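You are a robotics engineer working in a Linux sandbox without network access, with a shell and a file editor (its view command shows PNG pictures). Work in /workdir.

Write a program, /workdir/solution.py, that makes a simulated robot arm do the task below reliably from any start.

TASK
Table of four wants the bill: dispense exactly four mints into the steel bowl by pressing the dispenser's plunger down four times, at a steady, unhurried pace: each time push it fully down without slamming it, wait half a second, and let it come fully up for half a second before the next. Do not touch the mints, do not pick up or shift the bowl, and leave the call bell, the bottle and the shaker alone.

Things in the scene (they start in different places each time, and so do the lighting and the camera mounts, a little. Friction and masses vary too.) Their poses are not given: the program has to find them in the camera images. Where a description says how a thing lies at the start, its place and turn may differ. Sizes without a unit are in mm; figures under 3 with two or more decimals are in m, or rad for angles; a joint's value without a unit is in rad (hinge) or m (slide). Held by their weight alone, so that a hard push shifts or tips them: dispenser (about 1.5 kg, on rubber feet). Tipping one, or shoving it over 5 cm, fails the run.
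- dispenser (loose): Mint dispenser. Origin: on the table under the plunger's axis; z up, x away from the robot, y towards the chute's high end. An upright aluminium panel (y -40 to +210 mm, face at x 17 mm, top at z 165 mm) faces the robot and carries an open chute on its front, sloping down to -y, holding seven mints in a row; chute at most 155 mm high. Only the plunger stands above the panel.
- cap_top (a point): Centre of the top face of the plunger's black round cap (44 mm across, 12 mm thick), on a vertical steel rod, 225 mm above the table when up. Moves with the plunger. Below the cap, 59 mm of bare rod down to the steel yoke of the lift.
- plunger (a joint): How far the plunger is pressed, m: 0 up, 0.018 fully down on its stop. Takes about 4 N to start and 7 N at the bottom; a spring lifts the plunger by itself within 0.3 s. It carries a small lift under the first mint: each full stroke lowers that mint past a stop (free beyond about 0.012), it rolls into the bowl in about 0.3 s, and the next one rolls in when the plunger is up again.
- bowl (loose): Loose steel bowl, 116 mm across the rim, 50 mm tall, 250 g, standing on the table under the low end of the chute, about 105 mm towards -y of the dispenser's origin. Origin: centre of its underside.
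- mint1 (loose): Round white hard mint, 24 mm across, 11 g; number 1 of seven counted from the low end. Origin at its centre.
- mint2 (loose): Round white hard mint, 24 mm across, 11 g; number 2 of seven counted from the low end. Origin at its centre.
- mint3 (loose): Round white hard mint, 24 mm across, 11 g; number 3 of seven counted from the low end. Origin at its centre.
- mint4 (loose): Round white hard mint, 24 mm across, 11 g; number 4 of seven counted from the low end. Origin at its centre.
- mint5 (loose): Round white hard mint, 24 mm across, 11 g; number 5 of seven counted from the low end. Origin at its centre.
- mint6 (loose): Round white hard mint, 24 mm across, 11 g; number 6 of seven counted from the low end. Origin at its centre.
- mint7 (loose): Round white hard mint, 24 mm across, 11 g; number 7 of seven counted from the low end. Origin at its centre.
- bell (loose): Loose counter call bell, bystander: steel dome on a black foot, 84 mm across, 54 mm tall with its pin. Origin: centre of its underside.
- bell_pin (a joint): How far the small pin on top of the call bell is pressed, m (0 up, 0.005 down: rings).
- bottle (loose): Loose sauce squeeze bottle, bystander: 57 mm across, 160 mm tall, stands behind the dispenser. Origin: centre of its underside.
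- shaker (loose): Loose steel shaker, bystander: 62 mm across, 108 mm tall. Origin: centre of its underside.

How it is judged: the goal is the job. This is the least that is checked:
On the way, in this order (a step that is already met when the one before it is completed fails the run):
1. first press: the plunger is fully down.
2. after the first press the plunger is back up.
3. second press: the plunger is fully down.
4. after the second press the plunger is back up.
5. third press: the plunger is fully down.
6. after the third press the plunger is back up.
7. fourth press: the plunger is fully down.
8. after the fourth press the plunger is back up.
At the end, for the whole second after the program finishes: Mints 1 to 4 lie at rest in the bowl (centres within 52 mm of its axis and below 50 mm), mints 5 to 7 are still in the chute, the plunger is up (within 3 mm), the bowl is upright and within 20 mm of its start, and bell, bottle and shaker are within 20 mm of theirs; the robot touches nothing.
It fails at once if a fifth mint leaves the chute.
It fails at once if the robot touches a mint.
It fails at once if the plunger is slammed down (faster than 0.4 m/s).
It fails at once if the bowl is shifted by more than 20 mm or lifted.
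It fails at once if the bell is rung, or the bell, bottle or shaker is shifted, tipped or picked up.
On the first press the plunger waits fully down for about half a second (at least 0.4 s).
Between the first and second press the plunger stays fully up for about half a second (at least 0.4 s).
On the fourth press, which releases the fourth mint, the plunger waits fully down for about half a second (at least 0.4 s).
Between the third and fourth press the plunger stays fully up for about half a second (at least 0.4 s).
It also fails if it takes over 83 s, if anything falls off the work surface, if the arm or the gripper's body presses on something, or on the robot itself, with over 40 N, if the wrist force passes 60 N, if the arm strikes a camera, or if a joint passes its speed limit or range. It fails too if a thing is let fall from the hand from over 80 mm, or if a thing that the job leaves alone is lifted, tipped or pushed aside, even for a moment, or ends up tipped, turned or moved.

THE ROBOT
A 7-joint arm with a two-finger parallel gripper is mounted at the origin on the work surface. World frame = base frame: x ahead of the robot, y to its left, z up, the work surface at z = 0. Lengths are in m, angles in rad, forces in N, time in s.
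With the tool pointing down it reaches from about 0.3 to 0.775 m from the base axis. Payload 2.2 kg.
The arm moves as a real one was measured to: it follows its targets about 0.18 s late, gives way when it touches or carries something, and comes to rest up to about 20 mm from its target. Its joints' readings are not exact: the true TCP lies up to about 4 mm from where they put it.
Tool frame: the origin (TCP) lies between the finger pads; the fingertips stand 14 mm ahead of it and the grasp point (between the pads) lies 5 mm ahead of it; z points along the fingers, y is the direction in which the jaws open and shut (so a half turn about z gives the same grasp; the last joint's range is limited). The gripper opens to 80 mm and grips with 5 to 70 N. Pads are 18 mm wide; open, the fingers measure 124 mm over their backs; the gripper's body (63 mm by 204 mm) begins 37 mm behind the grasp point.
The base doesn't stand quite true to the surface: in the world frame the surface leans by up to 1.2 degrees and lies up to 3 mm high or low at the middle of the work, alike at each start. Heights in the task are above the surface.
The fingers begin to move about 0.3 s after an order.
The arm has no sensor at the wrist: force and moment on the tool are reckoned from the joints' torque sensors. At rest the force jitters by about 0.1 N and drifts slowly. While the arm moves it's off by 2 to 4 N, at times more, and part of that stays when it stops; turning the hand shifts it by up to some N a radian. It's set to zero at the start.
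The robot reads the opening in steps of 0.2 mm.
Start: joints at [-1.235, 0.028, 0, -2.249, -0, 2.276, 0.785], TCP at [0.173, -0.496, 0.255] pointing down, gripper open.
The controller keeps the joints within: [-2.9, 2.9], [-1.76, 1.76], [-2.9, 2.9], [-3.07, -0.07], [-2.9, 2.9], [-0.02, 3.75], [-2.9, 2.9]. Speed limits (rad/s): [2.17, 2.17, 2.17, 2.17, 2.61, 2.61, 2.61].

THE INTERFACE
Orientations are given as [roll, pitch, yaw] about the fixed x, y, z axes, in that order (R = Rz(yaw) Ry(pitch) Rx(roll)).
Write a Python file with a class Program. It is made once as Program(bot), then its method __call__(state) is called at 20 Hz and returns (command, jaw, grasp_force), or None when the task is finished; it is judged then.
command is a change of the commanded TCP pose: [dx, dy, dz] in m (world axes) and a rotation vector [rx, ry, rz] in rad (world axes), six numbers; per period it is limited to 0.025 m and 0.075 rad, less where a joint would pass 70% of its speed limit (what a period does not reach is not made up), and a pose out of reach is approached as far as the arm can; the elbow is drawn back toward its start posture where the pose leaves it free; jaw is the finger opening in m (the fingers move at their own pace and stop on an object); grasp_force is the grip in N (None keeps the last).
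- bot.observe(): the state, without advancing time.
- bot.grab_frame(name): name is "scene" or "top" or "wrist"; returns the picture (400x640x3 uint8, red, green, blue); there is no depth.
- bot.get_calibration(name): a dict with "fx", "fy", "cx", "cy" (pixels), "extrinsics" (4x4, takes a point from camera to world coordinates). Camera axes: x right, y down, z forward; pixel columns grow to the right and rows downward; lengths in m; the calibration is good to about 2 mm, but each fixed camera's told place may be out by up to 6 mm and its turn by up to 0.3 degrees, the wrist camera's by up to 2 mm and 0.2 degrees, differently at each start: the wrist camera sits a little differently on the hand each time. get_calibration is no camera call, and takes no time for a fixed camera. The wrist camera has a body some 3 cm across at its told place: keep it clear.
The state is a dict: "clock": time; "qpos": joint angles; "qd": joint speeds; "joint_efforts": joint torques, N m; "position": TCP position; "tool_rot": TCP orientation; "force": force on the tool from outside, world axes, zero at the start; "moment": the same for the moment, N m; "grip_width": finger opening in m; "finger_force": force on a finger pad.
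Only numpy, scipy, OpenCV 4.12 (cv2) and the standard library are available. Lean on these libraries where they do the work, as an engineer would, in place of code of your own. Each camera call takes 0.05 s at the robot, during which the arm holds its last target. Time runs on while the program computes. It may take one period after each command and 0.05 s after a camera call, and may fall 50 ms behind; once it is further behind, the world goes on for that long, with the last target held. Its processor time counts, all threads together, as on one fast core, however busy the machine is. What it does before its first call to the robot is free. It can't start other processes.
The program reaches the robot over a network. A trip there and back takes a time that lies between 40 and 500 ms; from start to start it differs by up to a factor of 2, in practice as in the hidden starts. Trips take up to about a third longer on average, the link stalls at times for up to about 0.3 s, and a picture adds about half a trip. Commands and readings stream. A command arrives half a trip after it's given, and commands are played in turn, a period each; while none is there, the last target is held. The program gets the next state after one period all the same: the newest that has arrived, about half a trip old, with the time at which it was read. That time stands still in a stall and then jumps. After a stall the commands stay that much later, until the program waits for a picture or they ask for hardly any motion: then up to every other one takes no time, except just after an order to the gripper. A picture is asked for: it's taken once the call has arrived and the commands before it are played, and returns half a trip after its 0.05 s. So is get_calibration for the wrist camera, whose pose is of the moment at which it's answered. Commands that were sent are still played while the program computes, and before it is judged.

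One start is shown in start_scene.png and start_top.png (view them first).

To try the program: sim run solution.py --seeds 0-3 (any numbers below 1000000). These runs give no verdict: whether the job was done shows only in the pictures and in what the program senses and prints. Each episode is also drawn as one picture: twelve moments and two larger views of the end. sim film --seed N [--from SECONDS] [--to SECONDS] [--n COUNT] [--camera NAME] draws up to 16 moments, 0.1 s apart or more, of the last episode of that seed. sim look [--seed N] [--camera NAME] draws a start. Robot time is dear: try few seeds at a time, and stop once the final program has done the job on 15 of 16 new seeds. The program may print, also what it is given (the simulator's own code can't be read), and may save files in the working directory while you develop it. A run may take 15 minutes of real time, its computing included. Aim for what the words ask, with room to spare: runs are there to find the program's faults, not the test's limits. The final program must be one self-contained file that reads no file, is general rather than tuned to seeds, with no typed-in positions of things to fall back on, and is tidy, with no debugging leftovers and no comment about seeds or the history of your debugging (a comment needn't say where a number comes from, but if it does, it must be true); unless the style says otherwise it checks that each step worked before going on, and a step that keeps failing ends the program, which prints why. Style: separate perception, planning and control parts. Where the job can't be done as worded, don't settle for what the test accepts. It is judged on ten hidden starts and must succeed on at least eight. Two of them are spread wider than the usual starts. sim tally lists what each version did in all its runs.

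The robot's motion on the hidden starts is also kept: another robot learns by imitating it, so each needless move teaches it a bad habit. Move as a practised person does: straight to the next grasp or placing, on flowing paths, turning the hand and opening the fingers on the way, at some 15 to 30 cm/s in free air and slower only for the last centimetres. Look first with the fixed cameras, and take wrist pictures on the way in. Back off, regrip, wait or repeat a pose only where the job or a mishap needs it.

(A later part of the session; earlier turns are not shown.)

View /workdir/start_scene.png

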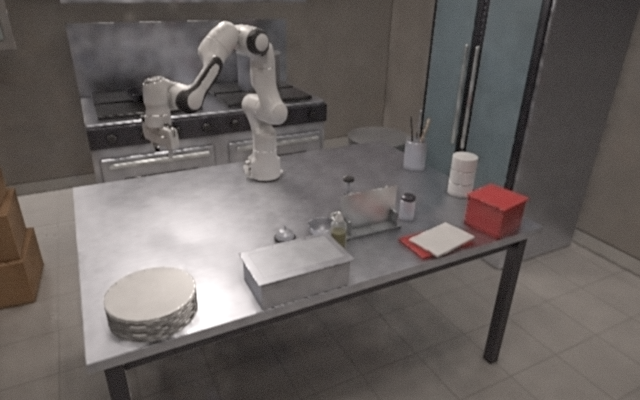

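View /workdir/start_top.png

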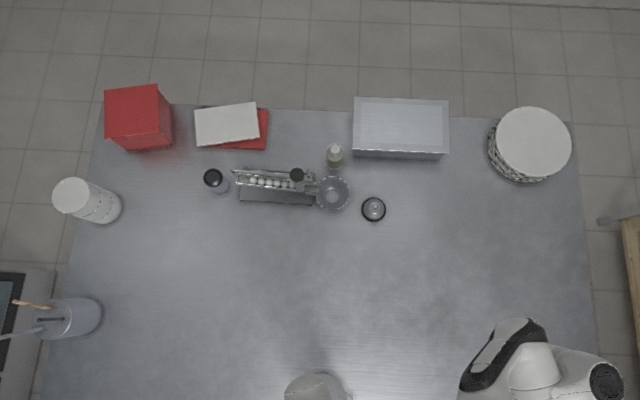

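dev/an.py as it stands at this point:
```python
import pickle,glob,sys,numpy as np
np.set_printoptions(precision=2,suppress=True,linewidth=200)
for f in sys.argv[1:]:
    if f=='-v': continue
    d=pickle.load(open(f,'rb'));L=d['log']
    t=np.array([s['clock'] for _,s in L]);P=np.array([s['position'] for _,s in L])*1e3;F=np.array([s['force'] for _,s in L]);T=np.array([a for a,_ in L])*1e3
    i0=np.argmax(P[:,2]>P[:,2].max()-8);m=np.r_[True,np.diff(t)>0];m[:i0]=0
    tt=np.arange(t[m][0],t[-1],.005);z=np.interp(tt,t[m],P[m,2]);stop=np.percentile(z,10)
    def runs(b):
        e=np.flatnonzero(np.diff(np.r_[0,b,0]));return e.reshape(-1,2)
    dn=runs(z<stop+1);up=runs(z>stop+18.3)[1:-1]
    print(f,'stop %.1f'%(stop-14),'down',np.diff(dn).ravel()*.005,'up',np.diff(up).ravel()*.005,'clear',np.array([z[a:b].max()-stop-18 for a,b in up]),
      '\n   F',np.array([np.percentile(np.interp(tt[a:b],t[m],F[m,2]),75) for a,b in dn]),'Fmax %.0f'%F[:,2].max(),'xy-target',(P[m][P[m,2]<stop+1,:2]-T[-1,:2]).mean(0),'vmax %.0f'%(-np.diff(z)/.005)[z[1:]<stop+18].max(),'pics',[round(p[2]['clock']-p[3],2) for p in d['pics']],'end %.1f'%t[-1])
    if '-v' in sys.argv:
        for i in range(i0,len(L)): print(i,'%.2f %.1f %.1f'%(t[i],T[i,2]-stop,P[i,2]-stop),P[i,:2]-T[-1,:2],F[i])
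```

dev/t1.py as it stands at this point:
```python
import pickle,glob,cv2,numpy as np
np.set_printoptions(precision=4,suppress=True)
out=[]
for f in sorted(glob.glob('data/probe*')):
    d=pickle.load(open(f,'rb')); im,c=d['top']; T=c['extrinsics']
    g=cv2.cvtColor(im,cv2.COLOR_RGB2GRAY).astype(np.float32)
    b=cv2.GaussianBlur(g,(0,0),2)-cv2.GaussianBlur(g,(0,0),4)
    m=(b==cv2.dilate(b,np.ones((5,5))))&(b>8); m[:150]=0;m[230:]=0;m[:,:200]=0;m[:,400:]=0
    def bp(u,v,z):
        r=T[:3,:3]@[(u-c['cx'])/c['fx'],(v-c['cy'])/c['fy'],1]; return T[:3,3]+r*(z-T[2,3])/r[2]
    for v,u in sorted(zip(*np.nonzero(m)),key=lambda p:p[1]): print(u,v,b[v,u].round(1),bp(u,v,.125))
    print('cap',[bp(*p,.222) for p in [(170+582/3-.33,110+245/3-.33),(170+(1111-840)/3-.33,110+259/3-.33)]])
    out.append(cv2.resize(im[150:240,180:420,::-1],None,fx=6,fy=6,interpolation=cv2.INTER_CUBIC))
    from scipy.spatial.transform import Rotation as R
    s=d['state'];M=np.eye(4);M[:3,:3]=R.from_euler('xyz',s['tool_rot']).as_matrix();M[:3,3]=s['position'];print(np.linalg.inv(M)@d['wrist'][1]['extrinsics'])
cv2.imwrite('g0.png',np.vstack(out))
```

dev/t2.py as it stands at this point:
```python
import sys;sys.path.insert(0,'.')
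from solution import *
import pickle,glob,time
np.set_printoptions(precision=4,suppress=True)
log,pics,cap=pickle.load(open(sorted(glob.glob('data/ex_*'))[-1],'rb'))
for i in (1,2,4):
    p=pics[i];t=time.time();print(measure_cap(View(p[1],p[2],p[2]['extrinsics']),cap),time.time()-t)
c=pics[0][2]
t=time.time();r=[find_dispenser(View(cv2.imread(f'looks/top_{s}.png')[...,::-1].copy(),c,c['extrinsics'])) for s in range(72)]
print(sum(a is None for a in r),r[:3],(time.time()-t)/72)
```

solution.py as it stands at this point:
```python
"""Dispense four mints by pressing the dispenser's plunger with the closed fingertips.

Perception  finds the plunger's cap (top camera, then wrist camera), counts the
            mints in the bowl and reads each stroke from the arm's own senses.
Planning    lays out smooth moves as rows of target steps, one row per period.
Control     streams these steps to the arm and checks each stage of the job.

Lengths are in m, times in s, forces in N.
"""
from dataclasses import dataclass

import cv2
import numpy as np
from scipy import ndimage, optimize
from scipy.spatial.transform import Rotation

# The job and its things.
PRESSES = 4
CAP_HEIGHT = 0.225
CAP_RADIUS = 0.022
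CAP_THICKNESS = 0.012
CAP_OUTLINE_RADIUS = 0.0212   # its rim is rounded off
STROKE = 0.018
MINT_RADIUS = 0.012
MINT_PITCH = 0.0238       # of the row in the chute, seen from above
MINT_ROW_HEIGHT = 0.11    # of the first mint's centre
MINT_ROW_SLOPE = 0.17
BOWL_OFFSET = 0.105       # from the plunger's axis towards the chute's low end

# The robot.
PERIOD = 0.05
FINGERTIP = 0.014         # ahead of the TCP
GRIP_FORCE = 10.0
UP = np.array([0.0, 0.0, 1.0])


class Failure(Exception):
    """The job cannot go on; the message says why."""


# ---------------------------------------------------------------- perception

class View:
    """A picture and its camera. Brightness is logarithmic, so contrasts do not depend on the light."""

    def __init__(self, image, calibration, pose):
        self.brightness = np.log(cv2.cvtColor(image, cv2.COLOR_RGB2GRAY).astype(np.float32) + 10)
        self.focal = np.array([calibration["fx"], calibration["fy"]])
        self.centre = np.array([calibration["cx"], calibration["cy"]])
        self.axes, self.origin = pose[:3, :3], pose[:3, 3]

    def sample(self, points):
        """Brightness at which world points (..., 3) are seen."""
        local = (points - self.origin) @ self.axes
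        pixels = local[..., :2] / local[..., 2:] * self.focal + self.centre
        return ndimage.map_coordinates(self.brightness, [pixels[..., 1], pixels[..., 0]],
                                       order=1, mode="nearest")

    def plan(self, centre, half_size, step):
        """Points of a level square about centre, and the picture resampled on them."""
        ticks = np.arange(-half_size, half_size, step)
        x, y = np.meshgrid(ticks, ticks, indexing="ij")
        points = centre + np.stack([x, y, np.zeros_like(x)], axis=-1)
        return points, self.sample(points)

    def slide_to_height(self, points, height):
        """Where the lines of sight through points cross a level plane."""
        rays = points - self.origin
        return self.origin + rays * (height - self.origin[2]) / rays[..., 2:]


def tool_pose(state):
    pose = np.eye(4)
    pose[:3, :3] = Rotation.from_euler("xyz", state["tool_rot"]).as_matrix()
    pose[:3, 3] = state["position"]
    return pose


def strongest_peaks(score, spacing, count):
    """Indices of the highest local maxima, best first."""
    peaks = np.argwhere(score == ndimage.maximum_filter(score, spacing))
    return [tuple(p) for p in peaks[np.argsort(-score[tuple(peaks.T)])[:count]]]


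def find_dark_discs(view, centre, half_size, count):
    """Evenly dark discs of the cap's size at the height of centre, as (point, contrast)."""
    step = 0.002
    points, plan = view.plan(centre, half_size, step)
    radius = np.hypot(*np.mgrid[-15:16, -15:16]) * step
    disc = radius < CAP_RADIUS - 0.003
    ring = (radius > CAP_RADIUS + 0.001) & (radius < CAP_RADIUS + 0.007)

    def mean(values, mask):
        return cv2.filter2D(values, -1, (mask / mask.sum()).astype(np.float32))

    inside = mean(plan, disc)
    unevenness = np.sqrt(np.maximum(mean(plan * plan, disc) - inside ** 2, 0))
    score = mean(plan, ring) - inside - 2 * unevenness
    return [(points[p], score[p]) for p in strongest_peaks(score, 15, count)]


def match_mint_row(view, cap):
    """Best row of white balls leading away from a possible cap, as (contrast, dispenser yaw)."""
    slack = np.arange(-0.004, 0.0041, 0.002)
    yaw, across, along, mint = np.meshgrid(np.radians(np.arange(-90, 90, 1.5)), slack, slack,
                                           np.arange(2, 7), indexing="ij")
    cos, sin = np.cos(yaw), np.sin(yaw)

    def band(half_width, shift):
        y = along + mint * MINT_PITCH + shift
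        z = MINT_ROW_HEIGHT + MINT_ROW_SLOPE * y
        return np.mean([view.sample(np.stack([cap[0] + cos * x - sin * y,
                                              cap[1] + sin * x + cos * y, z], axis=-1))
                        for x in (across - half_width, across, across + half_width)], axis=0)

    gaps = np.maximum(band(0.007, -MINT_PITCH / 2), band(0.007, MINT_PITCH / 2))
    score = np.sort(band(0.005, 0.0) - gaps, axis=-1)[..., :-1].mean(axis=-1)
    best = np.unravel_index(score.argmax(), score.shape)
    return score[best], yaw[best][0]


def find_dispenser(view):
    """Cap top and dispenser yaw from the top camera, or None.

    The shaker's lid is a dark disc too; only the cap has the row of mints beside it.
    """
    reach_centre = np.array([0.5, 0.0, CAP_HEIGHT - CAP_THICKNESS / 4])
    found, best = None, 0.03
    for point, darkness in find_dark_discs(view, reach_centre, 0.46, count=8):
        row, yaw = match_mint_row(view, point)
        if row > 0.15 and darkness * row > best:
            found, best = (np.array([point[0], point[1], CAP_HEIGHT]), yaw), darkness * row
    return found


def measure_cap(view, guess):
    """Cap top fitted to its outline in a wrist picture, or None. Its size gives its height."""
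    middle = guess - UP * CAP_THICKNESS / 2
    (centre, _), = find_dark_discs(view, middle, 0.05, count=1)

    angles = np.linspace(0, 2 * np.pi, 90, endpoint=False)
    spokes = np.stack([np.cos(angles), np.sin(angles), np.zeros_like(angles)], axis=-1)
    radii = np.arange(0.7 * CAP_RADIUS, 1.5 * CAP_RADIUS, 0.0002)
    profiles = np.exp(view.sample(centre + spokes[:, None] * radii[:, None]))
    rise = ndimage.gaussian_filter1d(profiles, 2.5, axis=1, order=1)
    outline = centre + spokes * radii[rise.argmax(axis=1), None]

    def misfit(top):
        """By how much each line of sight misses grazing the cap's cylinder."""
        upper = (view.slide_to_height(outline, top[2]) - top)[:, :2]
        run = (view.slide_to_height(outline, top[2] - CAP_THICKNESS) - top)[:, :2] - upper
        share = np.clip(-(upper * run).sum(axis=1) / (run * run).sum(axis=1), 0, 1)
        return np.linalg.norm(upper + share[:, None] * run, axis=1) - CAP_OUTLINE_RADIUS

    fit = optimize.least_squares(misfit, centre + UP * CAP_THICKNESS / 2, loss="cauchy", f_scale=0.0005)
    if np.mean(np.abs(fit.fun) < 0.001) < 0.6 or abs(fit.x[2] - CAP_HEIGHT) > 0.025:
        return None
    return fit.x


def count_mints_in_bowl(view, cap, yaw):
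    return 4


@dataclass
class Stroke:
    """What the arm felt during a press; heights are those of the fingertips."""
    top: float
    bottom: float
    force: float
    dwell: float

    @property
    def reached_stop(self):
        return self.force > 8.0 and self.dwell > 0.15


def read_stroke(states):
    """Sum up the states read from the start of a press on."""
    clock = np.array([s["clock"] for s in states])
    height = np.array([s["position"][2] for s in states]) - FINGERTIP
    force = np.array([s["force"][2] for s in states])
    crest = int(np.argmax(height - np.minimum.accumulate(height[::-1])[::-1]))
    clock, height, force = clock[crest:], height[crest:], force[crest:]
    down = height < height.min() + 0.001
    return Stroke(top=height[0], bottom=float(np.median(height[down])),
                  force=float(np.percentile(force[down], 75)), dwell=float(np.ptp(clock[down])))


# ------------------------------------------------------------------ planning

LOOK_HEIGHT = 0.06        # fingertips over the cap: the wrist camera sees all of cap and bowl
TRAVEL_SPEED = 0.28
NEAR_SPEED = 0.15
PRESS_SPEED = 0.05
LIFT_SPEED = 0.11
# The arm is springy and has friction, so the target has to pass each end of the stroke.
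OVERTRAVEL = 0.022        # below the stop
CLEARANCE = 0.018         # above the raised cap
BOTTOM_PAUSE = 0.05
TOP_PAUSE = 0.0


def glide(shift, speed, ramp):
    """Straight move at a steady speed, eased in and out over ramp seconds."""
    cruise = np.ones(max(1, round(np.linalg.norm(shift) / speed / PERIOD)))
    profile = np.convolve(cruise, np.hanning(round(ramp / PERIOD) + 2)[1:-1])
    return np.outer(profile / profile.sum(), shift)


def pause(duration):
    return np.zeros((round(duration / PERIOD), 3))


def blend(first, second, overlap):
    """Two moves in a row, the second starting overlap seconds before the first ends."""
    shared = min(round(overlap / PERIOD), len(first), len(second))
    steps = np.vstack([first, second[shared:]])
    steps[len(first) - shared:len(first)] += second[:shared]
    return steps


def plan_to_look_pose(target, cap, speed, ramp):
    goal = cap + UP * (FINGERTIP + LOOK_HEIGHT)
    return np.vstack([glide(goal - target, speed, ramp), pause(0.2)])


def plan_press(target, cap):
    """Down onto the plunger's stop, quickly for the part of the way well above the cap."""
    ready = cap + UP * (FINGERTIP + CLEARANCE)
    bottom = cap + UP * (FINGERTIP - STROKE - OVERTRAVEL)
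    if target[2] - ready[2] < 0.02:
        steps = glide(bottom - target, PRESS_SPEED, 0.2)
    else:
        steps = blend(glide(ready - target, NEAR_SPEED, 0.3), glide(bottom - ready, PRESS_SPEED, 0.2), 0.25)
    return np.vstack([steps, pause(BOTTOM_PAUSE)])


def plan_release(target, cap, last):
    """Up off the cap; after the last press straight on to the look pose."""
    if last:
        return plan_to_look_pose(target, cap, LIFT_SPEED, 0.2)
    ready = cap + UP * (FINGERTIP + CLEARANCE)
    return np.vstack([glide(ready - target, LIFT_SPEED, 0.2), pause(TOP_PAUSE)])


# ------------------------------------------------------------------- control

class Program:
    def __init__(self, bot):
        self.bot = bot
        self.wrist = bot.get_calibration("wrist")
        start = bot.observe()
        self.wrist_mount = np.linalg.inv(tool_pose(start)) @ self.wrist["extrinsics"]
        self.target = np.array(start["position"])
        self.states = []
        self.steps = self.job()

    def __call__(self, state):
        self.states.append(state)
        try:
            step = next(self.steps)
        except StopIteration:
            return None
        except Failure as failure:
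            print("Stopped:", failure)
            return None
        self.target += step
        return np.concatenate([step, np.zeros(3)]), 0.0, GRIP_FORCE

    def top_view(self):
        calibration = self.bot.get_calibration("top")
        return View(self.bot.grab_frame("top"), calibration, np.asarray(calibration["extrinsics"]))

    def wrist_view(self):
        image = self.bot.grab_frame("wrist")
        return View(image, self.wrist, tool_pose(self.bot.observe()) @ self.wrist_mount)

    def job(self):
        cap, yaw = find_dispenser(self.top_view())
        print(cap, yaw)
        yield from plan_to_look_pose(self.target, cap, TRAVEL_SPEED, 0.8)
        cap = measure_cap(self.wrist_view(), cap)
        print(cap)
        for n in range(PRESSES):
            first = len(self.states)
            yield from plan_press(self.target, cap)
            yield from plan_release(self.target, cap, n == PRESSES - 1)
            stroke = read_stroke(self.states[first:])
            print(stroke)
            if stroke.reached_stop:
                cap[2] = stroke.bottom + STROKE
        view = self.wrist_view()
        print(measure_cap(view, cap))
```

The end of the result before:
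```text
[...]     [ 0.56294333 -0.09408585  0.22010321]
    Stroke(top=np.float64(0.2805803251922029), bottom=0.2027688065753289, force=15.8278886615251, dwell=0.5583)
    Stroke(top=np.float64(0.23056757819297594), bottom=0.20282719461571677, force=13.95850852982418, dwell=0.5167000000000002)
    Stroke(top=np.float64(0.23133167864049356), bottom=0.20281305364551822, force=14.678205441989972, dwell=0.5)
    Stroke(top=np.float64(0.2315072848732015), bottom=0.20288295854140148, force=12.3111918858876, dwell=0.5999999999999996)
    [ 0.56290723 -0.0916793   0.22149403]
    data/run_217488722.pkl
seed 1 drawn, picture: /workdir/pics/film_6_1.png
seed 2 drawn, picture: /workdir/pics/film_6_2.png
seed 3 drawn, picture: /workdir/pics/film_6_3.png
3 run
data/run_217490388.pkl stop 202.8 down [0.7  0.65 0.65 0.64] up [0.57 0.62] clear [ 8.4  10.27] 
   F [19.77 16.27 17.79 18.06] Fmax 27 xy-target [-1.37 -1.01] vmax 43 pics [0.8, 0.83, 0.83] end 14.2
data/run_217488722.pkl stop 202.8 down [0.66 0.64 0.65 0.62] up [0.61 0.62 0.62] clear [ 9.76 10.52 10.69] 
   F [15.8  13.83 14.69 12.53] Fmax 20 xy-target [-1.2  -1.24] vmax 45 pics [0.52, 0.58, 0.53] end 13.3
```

```bash
cd /workdir; python3 dev/an.py data/run_217490388.pkl -v | head -150; python3 -c "
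import pickle,numpy as np,cv2
im=[]
for f in ['data/run_217490388.pkl','data/run_217488722.pkl']:
  d=pickle.load(open(f,'rb'));im.append(np.hstack([p[1][...,::-1] for p in d['pics'][1:]]))
cv2.imwrite('g0.png',np.vstack(im))"
```

View /workdir/pics/film_6_1.png

View /workdir/g0.png

```text
data/run_217490388.pkl stop 202.8 down [0.7  0.65 0.65 0.64] up [0.57 0.62] clear [ 8.4  10.27] 
   F [19.77 16.27 17.79 18.06] Fmax 27 xy-target [-1.37 -1.01] vmax 43 pics [0.8, 0.83, 0.83] end 14.2
57 4.09 82.2 71.2 [-66.23 -91.98] [ 1.11 -2.33  1.17]
58 4.13 82.2 72.6 [-60.14 -82.17] [-0.11 -2.75  1.12]
59 4.18 82.2 74.0 [-52.75 -70.41] [-1.73 -2.77  1.76]
60 4.23 82.2 75.2 [-45.4  -58.85] [-0.83 -0.91  1.43]
61 4.31 82.2 76.6 [-34.79 -42.74] [ 1.06 -1.35  0.61]
62 4.36 81.8 77.3 [-28.15 -33.01] [ 1.83 -1.06  0.94]
63 5.23 80.2 78.0 [3.04 3.35] [ 1.64 -0.18  1.07]
64 5.28 76.8 78.0 [3.04 3.39] [ 1.6  -0.22  1.12]
65 5.33 71.5 78.0 [3.04 3.41] [ 1.62 -0.21  1.03]
66 5.38 65.0 78.0 [3.04 3.41] [ 1.61 -0.22  1.03]
67 5.43 58.1 78.0 [3.04 3.4 ] [ 1.6  -0.14  1.16]
68 5.49 51.2 78.0 [3.03 3.38] [ 1.6  -0.15  1.12]
69 5.54 44.4 78.0 [3.03 3.37] [ 1.5  -0.17  1.1 ]
70 5.59 37.8 78.0 [3.03 3.35] [ 1.57 -0.14  1.05]
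71 5.62 32.2 78.0 [3.03 3.35] [ 1.55 -0.17  1.14]
72 5.62 28.1 78.0 [3.03 3.35] [ 1.55 -0.17  1.14]
73 5.67 25.2 78.0 [3.03 3.35] [ 1.55 -0.15  1.1 ]
74 5.72 22.7 78.0 [3.03 3.34] [ 1.58 -0.14  1.15]
75 5.78 20.2 78.0 [3.04 3.34] [ 1.58 -0.17  1.11]
76 5.88 17.6 78.0 [3.03 3.3 ] [ 1.58 -0.15  1.22]
77 5.93 15.1 77.8 [3.01 3.26] [ 1.39 -0.08  1.55]
78 5.97 12.6 77.5 [2.99 3.22] [1.6  0.13 1.85]
79 5.97 10.1 77.5 [2.99 3.22] [1.6  0.13 1.85]
80 6.01 7.6 76.7 [2.92 3.15] [1.65 0.35 2.28]
81 6.06 5.0 74.9 [2.7  3.01] [2.13 0.31 2.48]
82 6.11 2.5 71.8 [2.24 2.73] [2.23 0.87 2.73]
83 6.19 -0.0 63.6 [1.53 1.87] [ 1.82 -0.1   2.7 ]
84 6.24 -2.5 57.1 [0.98 1.21] [ 2.98 -0.64  2.01]
85 6.29 -5.0 50.0 [0.29 0.57] [ 3.08 -2.08  1.13]
86 6.35 -7.6 41.5 [-0.59 -0.06] [ 2.27 -2.48  0.39]
87 6.40 -10.1 34.9 [-1.27 -0.44] [ 1.62 -1.58  0.41]
88 6.45 -12.6 29.3 [-1.77 -0.65] [ 0.26 -1.29  0.28]
89 6.53 -15.1 22.3 [-2.11 -0.72] [-0.28 -1.95  0.31]
90 6.58 -17.7 19.4 [-2.1  -0.67] [-0.48 -1.65  0.3 ]
91 6.63 -20.2 17.3 [-1.94 -0.63] [-2.4  -1.17  3.34]
92 6.67 -22.4 16.3 [-1.96 -0.6 ] [-2.01 -1.05  3.41]
93 6.72 -23.6 15.4 [-1.97 -0.56] [-1.68 -0.96  3.43]
94 6.78 -24.0 14.7 [-2.   -0.52] [-1.23 -1.24  3.91]
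95 6.82 -24.0 14.0 [-2.02 -0.48] [-1.08 -1.11  4.35]
96 6.85 -23.2 13.3 [-2.03 -0.44] [-0.98 -1.12  4.6 ]
97 6.90 -20.6 12.0 [-2.03 -0.4 ] [-1.47 -0.78  5.53]
98 6.95 -16.1 10.5 [-2.02 -0.34] [-1.55 -0.49  5.62]
99 7.02 -10.8 8.1 [-2.   -0.27] [-1.75 -1.08  6.6 ]
100 7.07 -5.5 6.1 [-1.97 -0.22] [-2.2  -0.98  6.5 ]
101 7.12 -0.2 4.0 [-1.94 -0.16] [-2.52 -0.86  7.04]
102 7.17 5.0 1.6 [-1.9  -0.09] [-2.89 -0.18  7.96]
103 7.22 10.3 -0.1 [-1.66 -0.11] [-11.51  -0.11  27.2 ]
104 7.28 15.6 0.0 [-1.65 -0.11] [-9.59 -0.2  18.55]
105 7.33 20.9 -0.0 [-1.67 -0.1 ] [-9.34  0.17 18.42]
106 7.38 26.1 -0.0 [-1.62 -0.1 ] [-8.3   0.38 17.38]
107 7.42 30.7 -0.1 [-1.49 -0.11] [-9.88  0.25 19.46]
108 7.47 33.3 -0.1 [-1.45 -0.12] [-10.4    0.35  20.09]
109 7.53 34.0 -0.1 [-1.45 -0.12] [-10.32   0.38  20.48]
110 7.58 33.7 -0.1 [-1.44 -0.12] [-10.17   0.37  19.49]
111 7.62 32.4 0.0 [-1.43 -0.11] [-9.78  0.32 17.41]
112 7.67 30.2 0.1 [-1.41 -0.1 ] [-9.27  0.24 15.12]
113 7.72 27.7 0.2 [-1.39 -0.09] [-8.6   0.12 12.1 ]
114 7.77 25.1 0.3 [-1.36 -0.08] [-8.12  0.12  9.38]
115 7.82 22.6 0.4 [-1.44 -0.05] [-6.46  0.27  6.37]
116 7.89 20.0 1.0 [-1.57 -0.05] [-4.61  0.21  5.12]
117 7.94 17.5 2.5 [-1.62 -0.07] [-4.15 -0.36  4.17]
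118 7.99 14.9 5.0 [-1.66 -0.13] [-3.64 -0.4   3.1 ]
119 8.01 12.4 6.1 [-1.68 -0.15] [-2.95 -0.6   2.82]
120 8.03 9.8 7.9 [-1.7  -0.19] [-2.9  -0.14  1.93]
121 8.08 7.3 12.0 [-1.75 -0.3 ] [-2.87  0.69  2.31]
122 8.13 4.7 16.4 [-1.81 -0.4 ] [-2.62  0.25  1.64]
123 8.18 2.2 20.5 [-1.63 -0.57] [-1.09 -0.43 -0.2 ]
124 8.18 -0.4 20.5 [-1.63 -0.57] [-1.09 -0.43 -0.2 ]
125 8.21 -2.9 22.3 [-1.38 -0.7 ] [-0.64 -0.1  -0.46]
126 8.26 -5.5 25.0 [-0.88 -1.02] [-1.27 -0.27 -0.54]
127 8.31 -8.0 26.4 [-0.56 -1.32] [-1.12 -0.29 -0.75]
128 8.49 -10.6 25.9 [-0.63 -1.89] [-0.5  -0.6  -0.57]
129 8.53 -13.1 25.4 [-0.73 -1.9 ] [-0.75 -0.67 -0.21]
130 8.57 -15.7 24.4 [-0.92 -1.87] [-0.84 -0.92  0.1 ]
131 8.62 -18.2 22.8 [-1.24 -1.79] [-0.62 -1.48  0.58]
132 8.67 -20.4 20.7 [-1.66 -1.7 ] [-0.16 -1.37  1.25]
133 8.71 -21.7 18.8 [-1.9  -1.64] [-0.6  -1.46  0.65]
134 8.76 -22.1 16.8 [-1.78 -1.62] [-1.66 -1.64  3.22]
135 8.81 -22.1 15.1 [-1.77 -1.59] [-0.87 -2.3   3.97]
136 8.86 -21.3 13.6 [-1.75 -1.55] [-1.04 -1.7   4.68]
137 8.93 -18.7 11.4 [-1.73 -1.51] [-0.56 -1.42  4.88]
138 8.98 -14.1 9.9 [-1.74 -1.45] [-0.49 -1.36  5.32]
139 9.03 -8.9 8.3 [-1.73 -1.41] [-1.29 -1.44  5.33]
140 9.08 -3.6 6.5 [-1.72 -1.36] [-1.15 -0.94  6.05]
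141 9.13 1.7 4.6 [-1.7  -1.31] [-1.59 -1.49  6.47]
142 9.18 6.9 2.6 [-1.68 -1.26] [-1.78 -1.98  6.77]
143 9.24 12.2 0.3 [-1.65 -1.2 ] [-1.92 -1.96  7.08]
144 9.29 17.5 0.1 [-1.31 -1.36] [-6.54 -0.7  11.44]
145 9.34 22.8 -0.0 [-1.45 -1.21] [-6.97 -2.54 15.59]
146 9.38 28.0 -0.0 [-1.43 -1.27] [-6.07 -1.25 15.22]
147 9.40 32.6 0.0 [-1.34 -1.26] [-6.52 -1.71 15.04]
148 9.45 35.2 -0.0 [-1.3  -1.27] [-7.67 -1.87 16.92]
149 9.50 35.9 -0.0 [-1.3  -1.28] [-7.61 -1.85 16.98]
150 9.55 35.6 -0.0 [-1.3  -1.28] [-7.77 -1.87 17.24]
151 9.59 34.3 -0.0 [-1.3  -1.28] [-7.58 -1.87 16.49]
152 9.62 32.2 0.0 [-1.28 -1.27] [-7.34 -1.87 15.41]
153 9.69 29.6 0.2 [-1.25 -1.26] [-6.46 -1.92 11.38]
154 9.72 27.1 0.2 [-1.24 -1.25] [-6.11 -1.95 10.15]
155 9.77 24.6 0.3 [-1.22 -1.23] [-5.62 -1.94  7.36]
156 9.82 22.1 0.4 [-1.29 -1.22] [-4.32 -1.95  5.1 ]
157 9.87 19.6 0.9 [-1.36 -1.22] [-3.17 -1.86  4.29]
158 9.97 17.0 5.1 [-1.49 -1.3 ] [-2.03 -2.72  1.15]
159 10.03 14.5 8.7 [-1.55 -1.39] [-2.29 -1.77  0.94]
160 10.08 12.0 13.6 [-1.62 -1.51] [-1.71 -1.51 -0.88]
161 10.13 9.5 18.2 [-1.67 -1.61] [-0.34 -2.21 -1.68]
162 10.18 7.0 22.3 [-1.34 -1.7 ] [ 0.16 -2.17 -2.5 ]
163 10.23 4.4 25.6 [-0.84 -1.74] [ 0.45 -2.24 -2.  ]
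164 10.28 1.9 27.6 [-0.47 -1.76] [ 0.27 -1.94 -2.4 ]
165 10.33 -0.6 28.3 [-0.3  -1.74] [ 0.64 -2.   -2.4 ]
166 10.38 -3.1 28.2 [-0.31 -1.72] [ 0.65 -2.04 -3.02]
167 10.44 -5.6 28.1 [-0.33 -1.75] [ 0.67 -2.18 -2.87]
168 10.49 -8.1 27.7 [-0.4  -1.77] [ 0.14 -2.41 -2.72]
169 10.54 -10.7 26.9 [-0.55 -1.78] [ 0.44 -2.29 -1.69]
170 10.57 -13.2 26.0 [-0.72 -1.78] [ 0.45 -2.43 -1.57]
171 10.62 -15.7 24.4 [-1.08 -1.76] [ 1.02 -2.25 -0.86]
172 10.68 -18.2 22.3 [-1.53 -1.75] [ 1.44 -1.08  0.02]
173 10.72 -20.4 20.0 [-1.81 -1.73] [ 1.71 -1.14 -0.14]
174 10.76 -21.7 18.3 [-1.88 -1.72] [ 1.02 -1.91  2.37]
175 10.81 -22.0 16.3 [-1.73 -1.7 ] [ 0.16 -1.61  3.12]
176 10.86 -22.0 14.6 [-1.73 -1.65] [-0.53 -1.97  3.49]
177 10.91 -21.3 13.1 [-1.71 -1.62] [-0.27 -2.32  3.6 ]
178 10.97 -18.6 11.3 [-1.7  -1.58] [-0.31 -2.51  4.42]
179 11.03 -14.1 9.9 [-1.71 -1.53] [-0.51 -3.17  4.81]
180 11.07 -8.8 8.3 [-1.7  -1.48] [-0.16 -2.46  5.19]
181 11.12 -3.6 6.6 [-1.69 -1.43] [-0.49 -2.19  6.07]
182 11.18 1.7 4.7 [-1.67 -1.38] [-0.36 -1.91  6.17]
183 11.22 7.0 2.8 [-1.65 -1.33] [-1.1  -2.14  7.13]
184 11.25 12.3 1.8 [-1.64 -1.31] [-1.54 -1.81  7.29]
185 11.25 17.5 1.8 [-1.64 -1.31] [-1.54 -1.81  7.29]
186 11.30 22.8 -0.1 [-1.53 -1.27] [-7.38 -2.05 26.13]
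187 11.35 28.1 0.1 [-1.36 -1.4 ] [-6.27 -0.99 15.99]
188 11.40 32.6 0.0 [-1.43 -1.29] [-6.71 -2.31 17.37]
189 11.46 35.3 -0.0 [-1.41 -1.32] [-7.04 -2.01 17.67]
190 11.51 36.0 -0.0 [-1.39 -1.33] [-7.27 -2.05 18.19]
191 11.56 35.6 -0.0 [-1.38 -1.33] [-7.3  -2.04 18.1 ]
192 11.69 34.4 0.1 [-1.36 -1.32] [-6.67 -2.23 15.21]
193 11.74 32.2 0.2 [-1.34 -1.31] [-6.12 -2.16 12.53]
194 11.77 29.7 0.2 [-1.32 -1.3 ] [-5.77 -2.2  11.21]
195 11.82 27.2 0.3 [-1.3  -1.29] [-5.16 -2.26  8.53]
196 11.87 24.6 0.4 [-1.39 -1.27] [-3.63 -2.17  6.37]
197 11.92 22.1 0.9 [-1.46 -1.27] [-2.61 -2.4   5.8 ]
198 11.99 19.6 3.3 [-1.57 -1.3 ] [-1.58 -2.08  4.42]
199 12.04 17.1 6.2 [-1.62 -1.37] [-0.72 -2.4   2.67]
200 12.09 14.6 10.0 [-1.68 -1.46] [-1.06 -2.43  1.09]
201 12.14 12.0 14.4 [-1.75 -1.57] [-1.14 -1.45 -0.16]
202 12.19 9.5 18.9 [-1.76 -1.68] [ 0.65 -1.52 -1.49]
203 12.24 7.0 22.9 [-1.31 -1.75] [ 0.82 -1.25 -1.46]
204 12.28 4.5 25.1 [-0.95 -1.77] [ 1.04 -1.71 -1.18]
```

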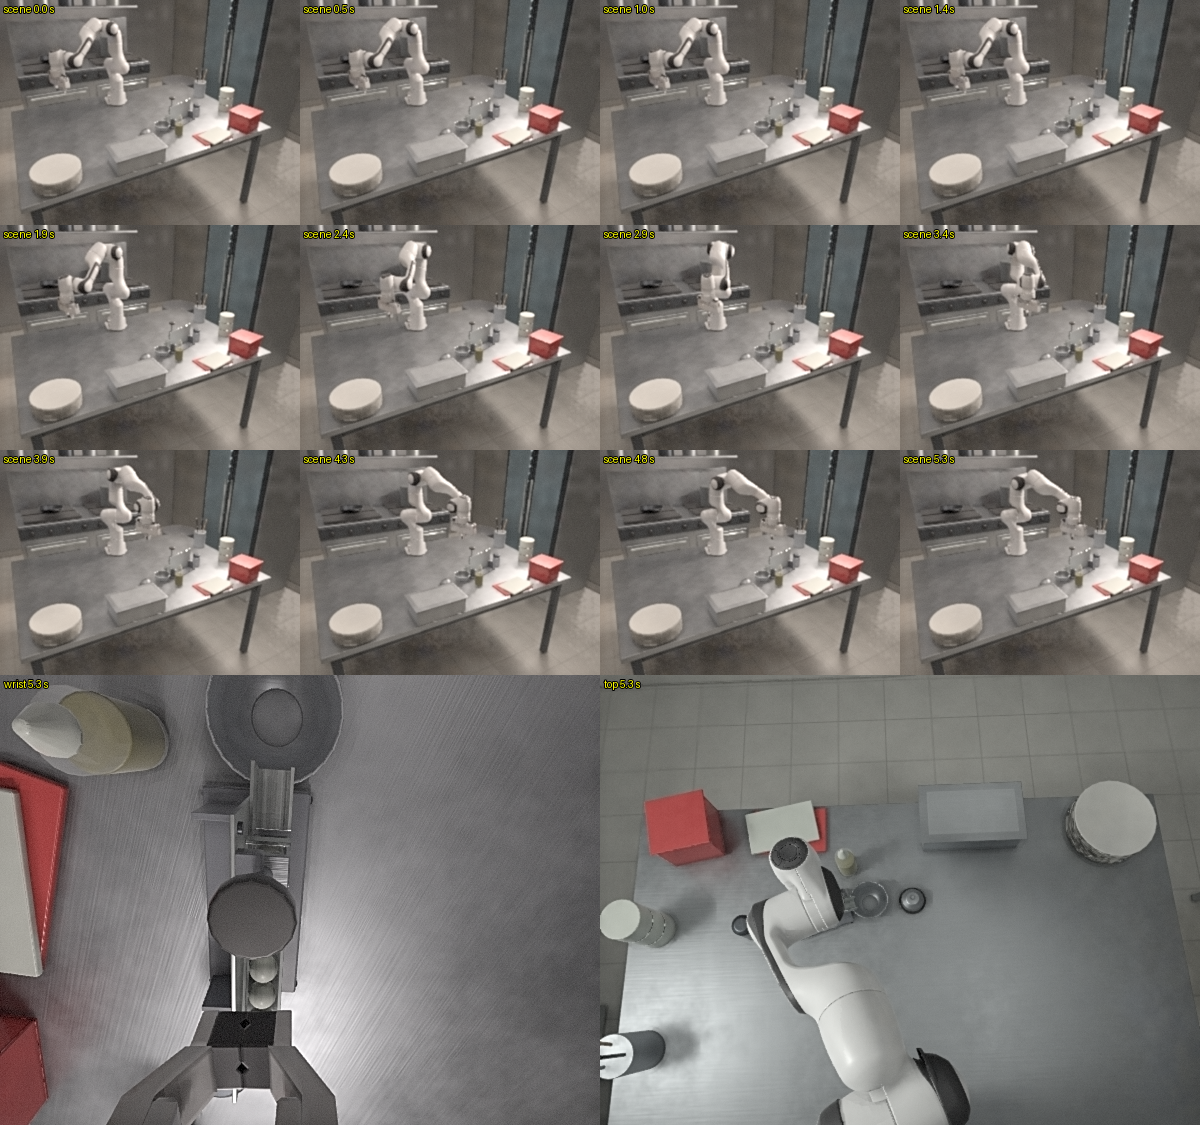

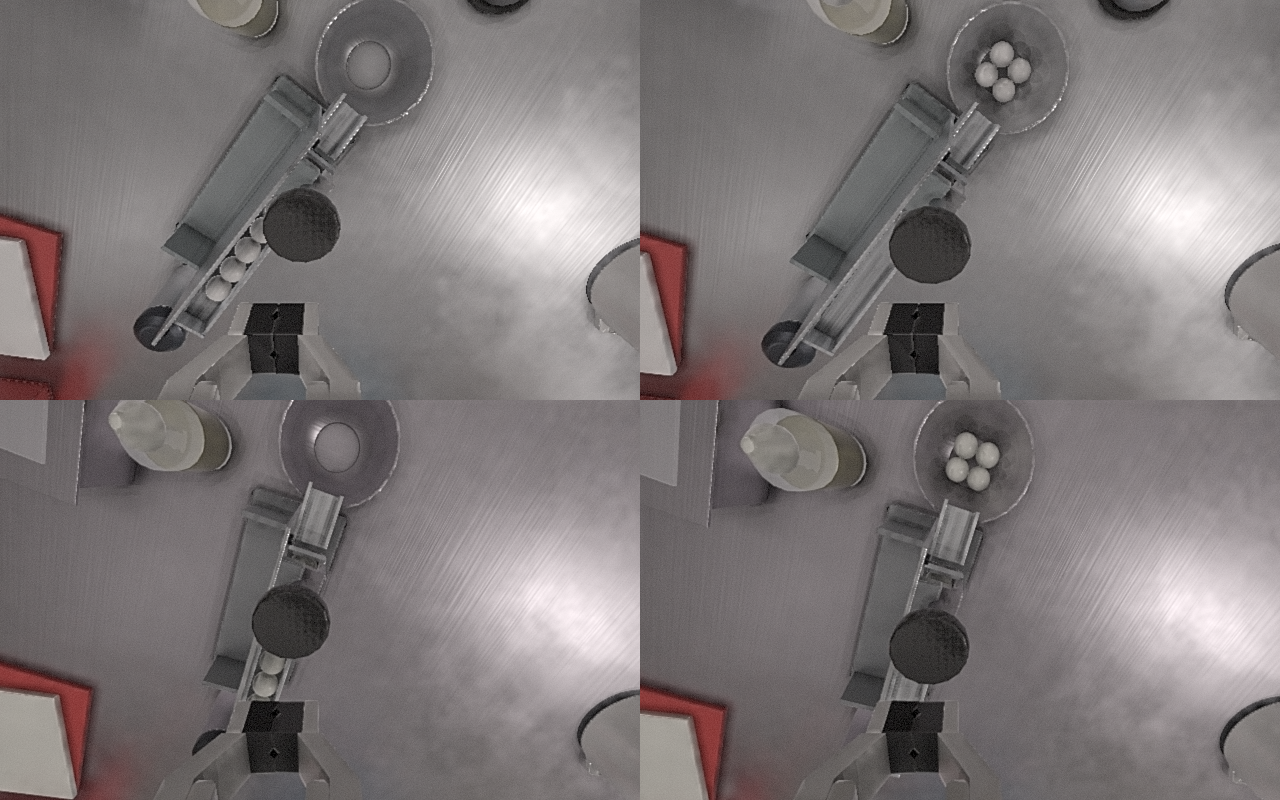

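```bash
cd /workdir; python3 - <<'E'
s=open('solution.py').read()
a=s.index("def measure_cap"); b=s.index("# ------------------------------------------------------------------ planning")
s=s[:a]+'''def level_spokes(angles):
    return np.stack([np.cos(angles), np.sin(angles), np.zeros_like(angles)], axis=-1)


def outline_score(view, centre, half_size, radius, spokes):
    """Points about centre and, from -1 to 1, how steadily the picture brightens
    outwards across a level circle round each of them."""
    step = 0.0005
    points, plan = view.plan(centre, half_size + radius, step)
    slope_x, slope_y = np.gradient(cv2.GaussianBlur(plan, (0, 0), 1.2), step)
    border = round(radius / step)
    size = len(plan) - 2 * border
    score = np.zeros((size, size))
    for spoke in spokes:
        i, j = border + np.round(spoke[:2] * radius / step).astype(int)
        window = np.s_[i:i + size, j:j + size]
        score += np.tanh((spoke[0] * slope_x[window] + spoke[1] * slope_y[window]) / EDGE_SLOPE)
    return points[border:border + size, border:border + size], score / len(spokes)


def measure_cap(view, guess):
    """Cap top fitted to its outline in a wrist picture, or None. Its size gives its height.

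    The cap's face may shine, but its rim stays darker than what lies behind it.
    The flank that faces the camera mirrors the room and is left out.
    """
    away = guess - view.origin
    spokes = level_spokes(np.arctan2(away[1], away[0]) + np.radians(np.linspace(-125, 125, 64)))
    guess = view.slide_to_height(guess, CAP_HEIGHT)
    best = -1.0
    for radius in CAP_OUTLINE_RADIUS * np.linspace(0.92, 1.08, 7):
        points, score = outline_score(view, guess, 0.025, radius, spokes)
        if score.max() > best:
            best = score.max()
            centre, radii = points.reshape(-1, 3)[score.argmax()], radius + np.arange(-0.002, 0.002, 0.0001)

    profiles = view.sample(centre + spokes[:, None] * radii[:, None])
    rise = ndimage.gaussian_filter1d(profiles, 3, axis=1, order=1)
    outline = centre + spokes * radii[rise.argmax(axis=1), None]

    def misfit(top):
        """By how much each line of sight misses grazing the cap's cylinder."""
        upper = (view.slide_to_height(outline, top[2]) - top)[:, :2]
        run = (view.slide_to_height(outline, top[2] - CAP_THICKNESS) - top)[:, :2] - upper
        share = np.clip(-(upper * run).sum(axis=1) / (run * run).sum(axis=1), 0, 1)
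        return np.linalg.norm(upper + share[:, None] * run, axis=1) - CAP_OUTLINE_RADIUS

    fit = optimize.least_squares(misfit, centre, loss="cauchy", f_scale=0.0005)
    print('   edge',best,np.mean(np.abs(fit.fun) < 0.0007))
    if best < 0.4 or np.mean(np.abs(fit.fun) < 0.0007) < 0.6 or abs(fit.x[2] - CAP_HEIGHT) > 0.012:
        return None
    return fit.x


def count_mints_in_bowl(view, cap, yaw):
    """Number of bright balls on the bowl's floor in a wrist picture."""
    floor = cap + BOWL_OFFSET * np.array([np.sin(yaw), -np.cos(yaw), 0.0])
    floor[2] += 1.5 * MINT_RADIUS - CAP_HEIGHT
    spokes = level_spokes(np.linspace(0, 2 * np.pi, 36, endpoint=False))
    _, score = outline_score(view, floor, 0.04, MINT_RADIUS, spokes)
    print('   mints',[round(-score[p],2) for p in strongest_peaks(-score, 49, 7)])
    return sum(-score[peak] > 0.4 for peak in strongest_peaks(-score, 49, 7))


@dataclass
class Stroke:
    """What the arm felt during a press; heights are those of the fingertips."""
    top: float
    bottom: float
    force: float      # at the bottom
    jump: float       # of the force, from just above the bottom
    dwell: float      # at the bottom, so far

    @property
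    def complete(self):
        """The fingertips came from above the raised cap and were halted by the plunger's stop."""
        return (self.top - self.bottom > STROKE + 0.001 and self.dwell > 0.1
                and self.force > 9.0 and self.jump > 3.0)


def read_stroke(states):
    """Sum up the longest descent in a run of states."""
    clock = np.array([s["clock"] for s in states])
    height = np.array([s["position"][2] for s in states]) - FINGERTIP
    force = np.array([s["force"][2] for s in states])
    crest = np.argmax(height - np.minimum.accumulate(height[::-1])[::-1])
    clock, height, force = clock[crest:], height[crest:], force[crest:]
    down = height < height.min() + 0.001
    arrival = np.argmax(down)
    pushing = np.percentile(force[down], 80)
    return Stroke(top=height[0], bottom=np.median(height[down]), force=pushing,
                  jump=pushing - np.median(force[max(arrival - 3, 0):max(arrival, 1)]),
                  dwell=np.ptp(clock[down]))


'''+s[b:]
s=s.replace("class View:",'''EDGE_SLOPE = 50.0         # change of log brightness per metre that makes a clear edge


class View:''')
a=s.index("LOOK_HEIGHT = ")
s=s[:a]+'''LOOK_HEIGHT = 0.06        # fingertips over the cap: the wrist camera sees the cap and the bowl
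TRAVEL_SPEED = 0.28
NEAR_SPEED = 0.15
PRESS_SPEED = 0.05
LIFT_SPEED = 0.11
# The arm is springy and has friction, so its target has to pass each end of the stroke.
# While the target goes past and comes back the plunger rests, a good half second each time.
OVERTRAVEL = 0.022        # below the stop
CLEARANCE = 0.018         # above the raised cap


def glide(shift, speed, ramp):
    """Straight move at a steady speed, eased in and out over ramp seconds."""
    periods = max(np.linalg.norm(shift) / speed / PERIOD, 1.0)
    cruise = np.diff(np.append(np.arange(0, periods), periods))
    profile = np.convolve(cruise, np.hanning(round(ramp / PERIOD) + 2)[1:-1])
    return np.outer(profile / profile.sum(), shift)


def pause(duration):
    return np.zeros((round(duration / PERIOD), 3))


def blend(first, second, overlap):
    """Two moves in a row, the second starting overlap seconds before the first ends."""
    shared = min(round(overlap / PERIOD), len(first), len(second))
    steps = np.vstack([first, second[shared:]])
    steps[len(first) - shared:len(first)] += second[:shared]
    return steps


def over_cap(cap, height):
    """TCP position that has the fingertips at a height over the raised cap."""
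    return cap + UP * (FINGERTIP + height)


def plan_look(target, cap, speed, ramp):
    """To the look pose, ending still enough for a picture."""
    return np.vstack([glide(over_cap(cap, LOOK_HEIGHT) - target, speed, ramp), pause(0.2)])


def plan_press(target, cap, margin):
    """Down onto the plunger's stop, quickly for any part of the way well above the cap."""
    ready = over_cap(cap, CLEARANCE + margin)
    bottom = over_cap(cap, -STROKE - OVERTRAVEL - margin)
    if target[2] - ready[2] < 0.015:
        return glide(bottom - target, PRESS_SPEED, 0.2)
    return blend(glide(ready - target, NEAR_SPEED, 0.3), glide(bottom - ready, PRESS_SPEED, 0.2), 0.25)


def plan_release(target, cap, margin, last):
    """Up off the cap; after the last press straight on to the look pose."""
    if last:
        return plan_look(target, cap, LIFT_SPEED, 0.2)
    return glide(over_cap(cap, CLEARANCE + margin) - target, LIFT_SPEED, 0.2)


# ------------------------------------------------------------------- control

TRIES = 3
READINGS_LAG = 1.0        # longest wait for the readings of a stroke to come in
TRACKING_SLACK = 0.008    # a smaller gap between hand and target is friction, and comes and goes
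RETRY_MARGIN = 0.004      # added to both ends of the stroke after an incomplete press


class Program:
    """Runs job(), a generator of target steps, one step per period."""

    def __init__(self, bot):
        self.bot = bot
        self.wrist = bot.get_calibration("wrist")
        start = bot.observe()
        self.wrist_mount = np.linalg.inv(tool_pose(start)) @ self.wrist["extrinsics"]
        self.target = np.array(start["position"])
        self.cap = None
        self.yaw = None
        self.states = []
        self.steps = self.job()

    def __call__(self, state):
        self.states.append(state)
        try:
            step = next(self.steps)
        except StopIteration:
            return None
        except Failure as failure:
            print(f"Stopped: {failure}.")
            return None
        self.target += step
        return np.concatenate([step, np.zeros(3)]), 0.0, GRIP_FORCE

    def job(self):
        self.locate_dispenser()
        yield from plan_look(self.target, self.cap, TRAVEL_SPEED, 0.8)
        self.aim(self.wrist_view())

        served = failures = 0
        while served < PRESSES:
            stroke = yield from self.press(failures * RETRY_MARGIN, last=served == PRESSES - 1)
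            print(stroke)
            if stroke.complete:
                served += 1
                self.cap[2] = stroke.bottom + STROKE
                continue
            failures += 1
            yield from plan_look(self.target, self.cap, NEAR_SPEED, 0.3)
            if failures == TRIES:
                raise Failure(f"{TRIES} presses did not make a full stroke; the last was {stroke}")
            view = self.wrist_view()
            self.aim(view)
            # A short stroke may have freed a mint all the same.
            served = max(served, count_mints_in_bowl(view, self.cap, self.yaw))
            print(f"No full stroke felt; going on with {served} served.")
        self.check_result()

    def locate_dispenser(self):
        calibration = self.bot.get_calibration("top")
        for _ in range(TRIES):
            view = View(self.bot.grab_frame("top"), calibration, np.asarray(calibration["extrinsics"]))
            found = find_dispenser(view)
            if found is not None:
                self.cap, self.yaw = found
                print(found)
                return
        raise Failure("the top camera shows no plunger cap with a row of mints beside it")

    def wrist_view(self):
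        image = self.bot.grab_frame("wrist")
        return View(image, self.wrist, tool_pose(self.bot.observe()) @ self.wrist_mount)

    def aim(self, view):
        """At the look pose: refine the cap's place, and allow for a hand that rests off its target."""
        cap = measure_cap(view, self.cap)
        print(cap)
        if cap is None:
            print("The wrist camera cannot make out the cap; keeping the earlier measurement.")
        else:
            self.cap = cap
        gap = self.bot.observe()["position"] - self.target
        self.target += gap - np.clip(gap, -TRACKING_SLACK, TRACKING_SLACK)

    def press(self, margin, last):
        """One press and release; returns the stroke as felt.

        The link is too slow to steer by feel, so the stroke is played as planned, with a
        depth that bounds the force, and is checked before the next one starts.
        """
        first = len(self.states)
        yield from plan_press(self.target, self.cap, margin)
        yield from plan_release(self.target, self.cap, margin, last)
        for step in pause(READINGS_LAG):
            if read_stroke(self.states[first:]).complete:
                break
            yield step
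        return read_stroke(self.states[first:])

    def check_result(self):
        """At the look pose: the cap is back up and the mints are in the bowl."""
        for _ in range(TRIES):
            view = self.wrist_view()
            mints = count_mints_in_bowl(view, self.cap, self.yaw)
            cap = measure_cap(view, self.cap)
            print(cap)
            raised = cap is not None and cap[2] > self.cap[2] - STROKE / 2
            if mints == PRESSES and raised:
                print(f"Done: {mints} mints in the bowl, plunger up.")
                return
        raise Failure(f"after {PRESSES} presses the bowl shows {mints} mints "
                      f"and the cap is {'up' if raised else 'not seen up'}")
'''
open('solution.py','w').write(s)
E
cat > dev/t4.py <<'E'
import sys;sys.path.insert(0,'.')
from solution import *
import pickle,glob,time
np.set_printoptions(precision=4,suppress=True)
for f in sorted(glob.glob('data/run_*')):
    d=pickle.load(open(f,'rb'));c=d['top'];cap,yaw=find_dispenser(View(d['pics'][0][1],c,c['extrinsics']))
    stop=np.percentile([s['position'][2] for _,s in d['log']],8)-.014
    print(f,cap,'felt top %.4f'%(stop+.018))
    for p in d['pics'][1:3]:
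        v=View(p[1],d['wrist'],tool_pose(p[2])@d['mount']);t=time.time();m=measure_cap(v,cap);t=time.time()-t
        print('  ',m,count_mints_in_bowl(v,cap if m is None else m,yaw),round(t,3))
E
python3 dev/t4.py; (for s in $(seq 72 199); do f=$(sim look --seed $s --camera top | sed 's/picture: //'); mv $f looks/top_$s.png; done)
cat > dev/t5.py <<'E'
import sys;sys.path.insert(0,'.')
from solution import *
import pickle,glob
c=pickle.load(open(sorted(glob.glob('data/probe*'))[1],'rb'))['top'][1]
R=[];crops=[]
for s in range(200):
    im=cv2.imread(f'looks/top_{s}.png');v=View(im[...,::-1].copy(),c,c['extrinsics'])
    r=sorted([(d*m,d,m,y,*p[:2]) for p,d in find_dark_discs(v,np.array([.5,0,.222]),.46,8) for m,y in [match_mint_row(v,p)]])[::-1]
    R.append((s,*r[0],r[1][0]));p=find_dispenser(v)[0];l=(p-v.origin)@v.axes;u=(l[:2]/l[2]*v.focal+v.centre).round().astype(int)
    crops.append(cv2.resize(im[u[1]-20:u[1]+20,u[0]-28:u[0]+12],None,fx=2,fy=2))
R=np.array(R);np.set_printoptions(precision=3,suppress=True,linewidth=200);print(R.min(0),R.max(0),(R[:,1]/R[:,-1]).min());print(R[np.argsort(R[:,1])[:4]])
for k in (4,5,6):print(R[R[:,k].argmin()],R[R[:,k].argmax()])
cv2.imwrite('g0.png',np.vstack([np.hstack(crops[i:i+20]) for i in range(0,200,20)]))
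E
python3 dev/t5.py
```

View /workdir/g0.png

```text
data/run_217488722.pkl [ 0.564 -0.09   0.225] felt top 0.2208
   edge 0.9996216950191109 0.9375
   mints [np.float64(0.48), np.float64(0.43), np.float64(0.23), np.float64(0.22), np.float64(0.21), np.float64(0.14)]
   [ 0.563  -0.095   0.2212] 2 0.035
   edge 0.9999712052349116 0.953125
   mints [np.float64(0.98), np.float64(0.95), np.float64(0.95), np.float64(0.88), np.float64(0.4), np.float64(0.39), np.float64(0.38)]
   [ 0.563  -0.093   0.2228] 5 0.033
data/run_217490388.pkl [ 0.514 -0.008  0.225] felt top 0.2208
   edge 0.9999850291612811 0.9375
   mints [np.float64(0.44), np.float64(0.43), np.float64(0.42), np.float64(0.29), np.float64(0.24), np.float64(0.22), np.float64(0.21)]
   [ 0.5063 -0.0129  0.2202] 3 0.033
   edge 0.9999913578758841 0.953125
   mints [np.float64(0.98), np.float64(0.95), np.float64(0.94), np.float64(0.87), np.float64(0.52), np.float64(0.38), np.float64(0.36)]
   [ 0.5066 -0.0121  0.2258] 5 0.032
Traceback (most recent call last):
  File "/workdir/dev/t5.py", line 9, in <module>
    R.append((s,*r[0],r[1][0]));p=find_dispenser(v)[0];l=(p-v.origin)@v.axes;u=(l[:2]/l[2]*v.focal+v.centre).round().astype(int)
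                                  ~~~~~~~~~~~~~~~~~^^^
TypeError: 'NoneType' object is not subscriptable
```

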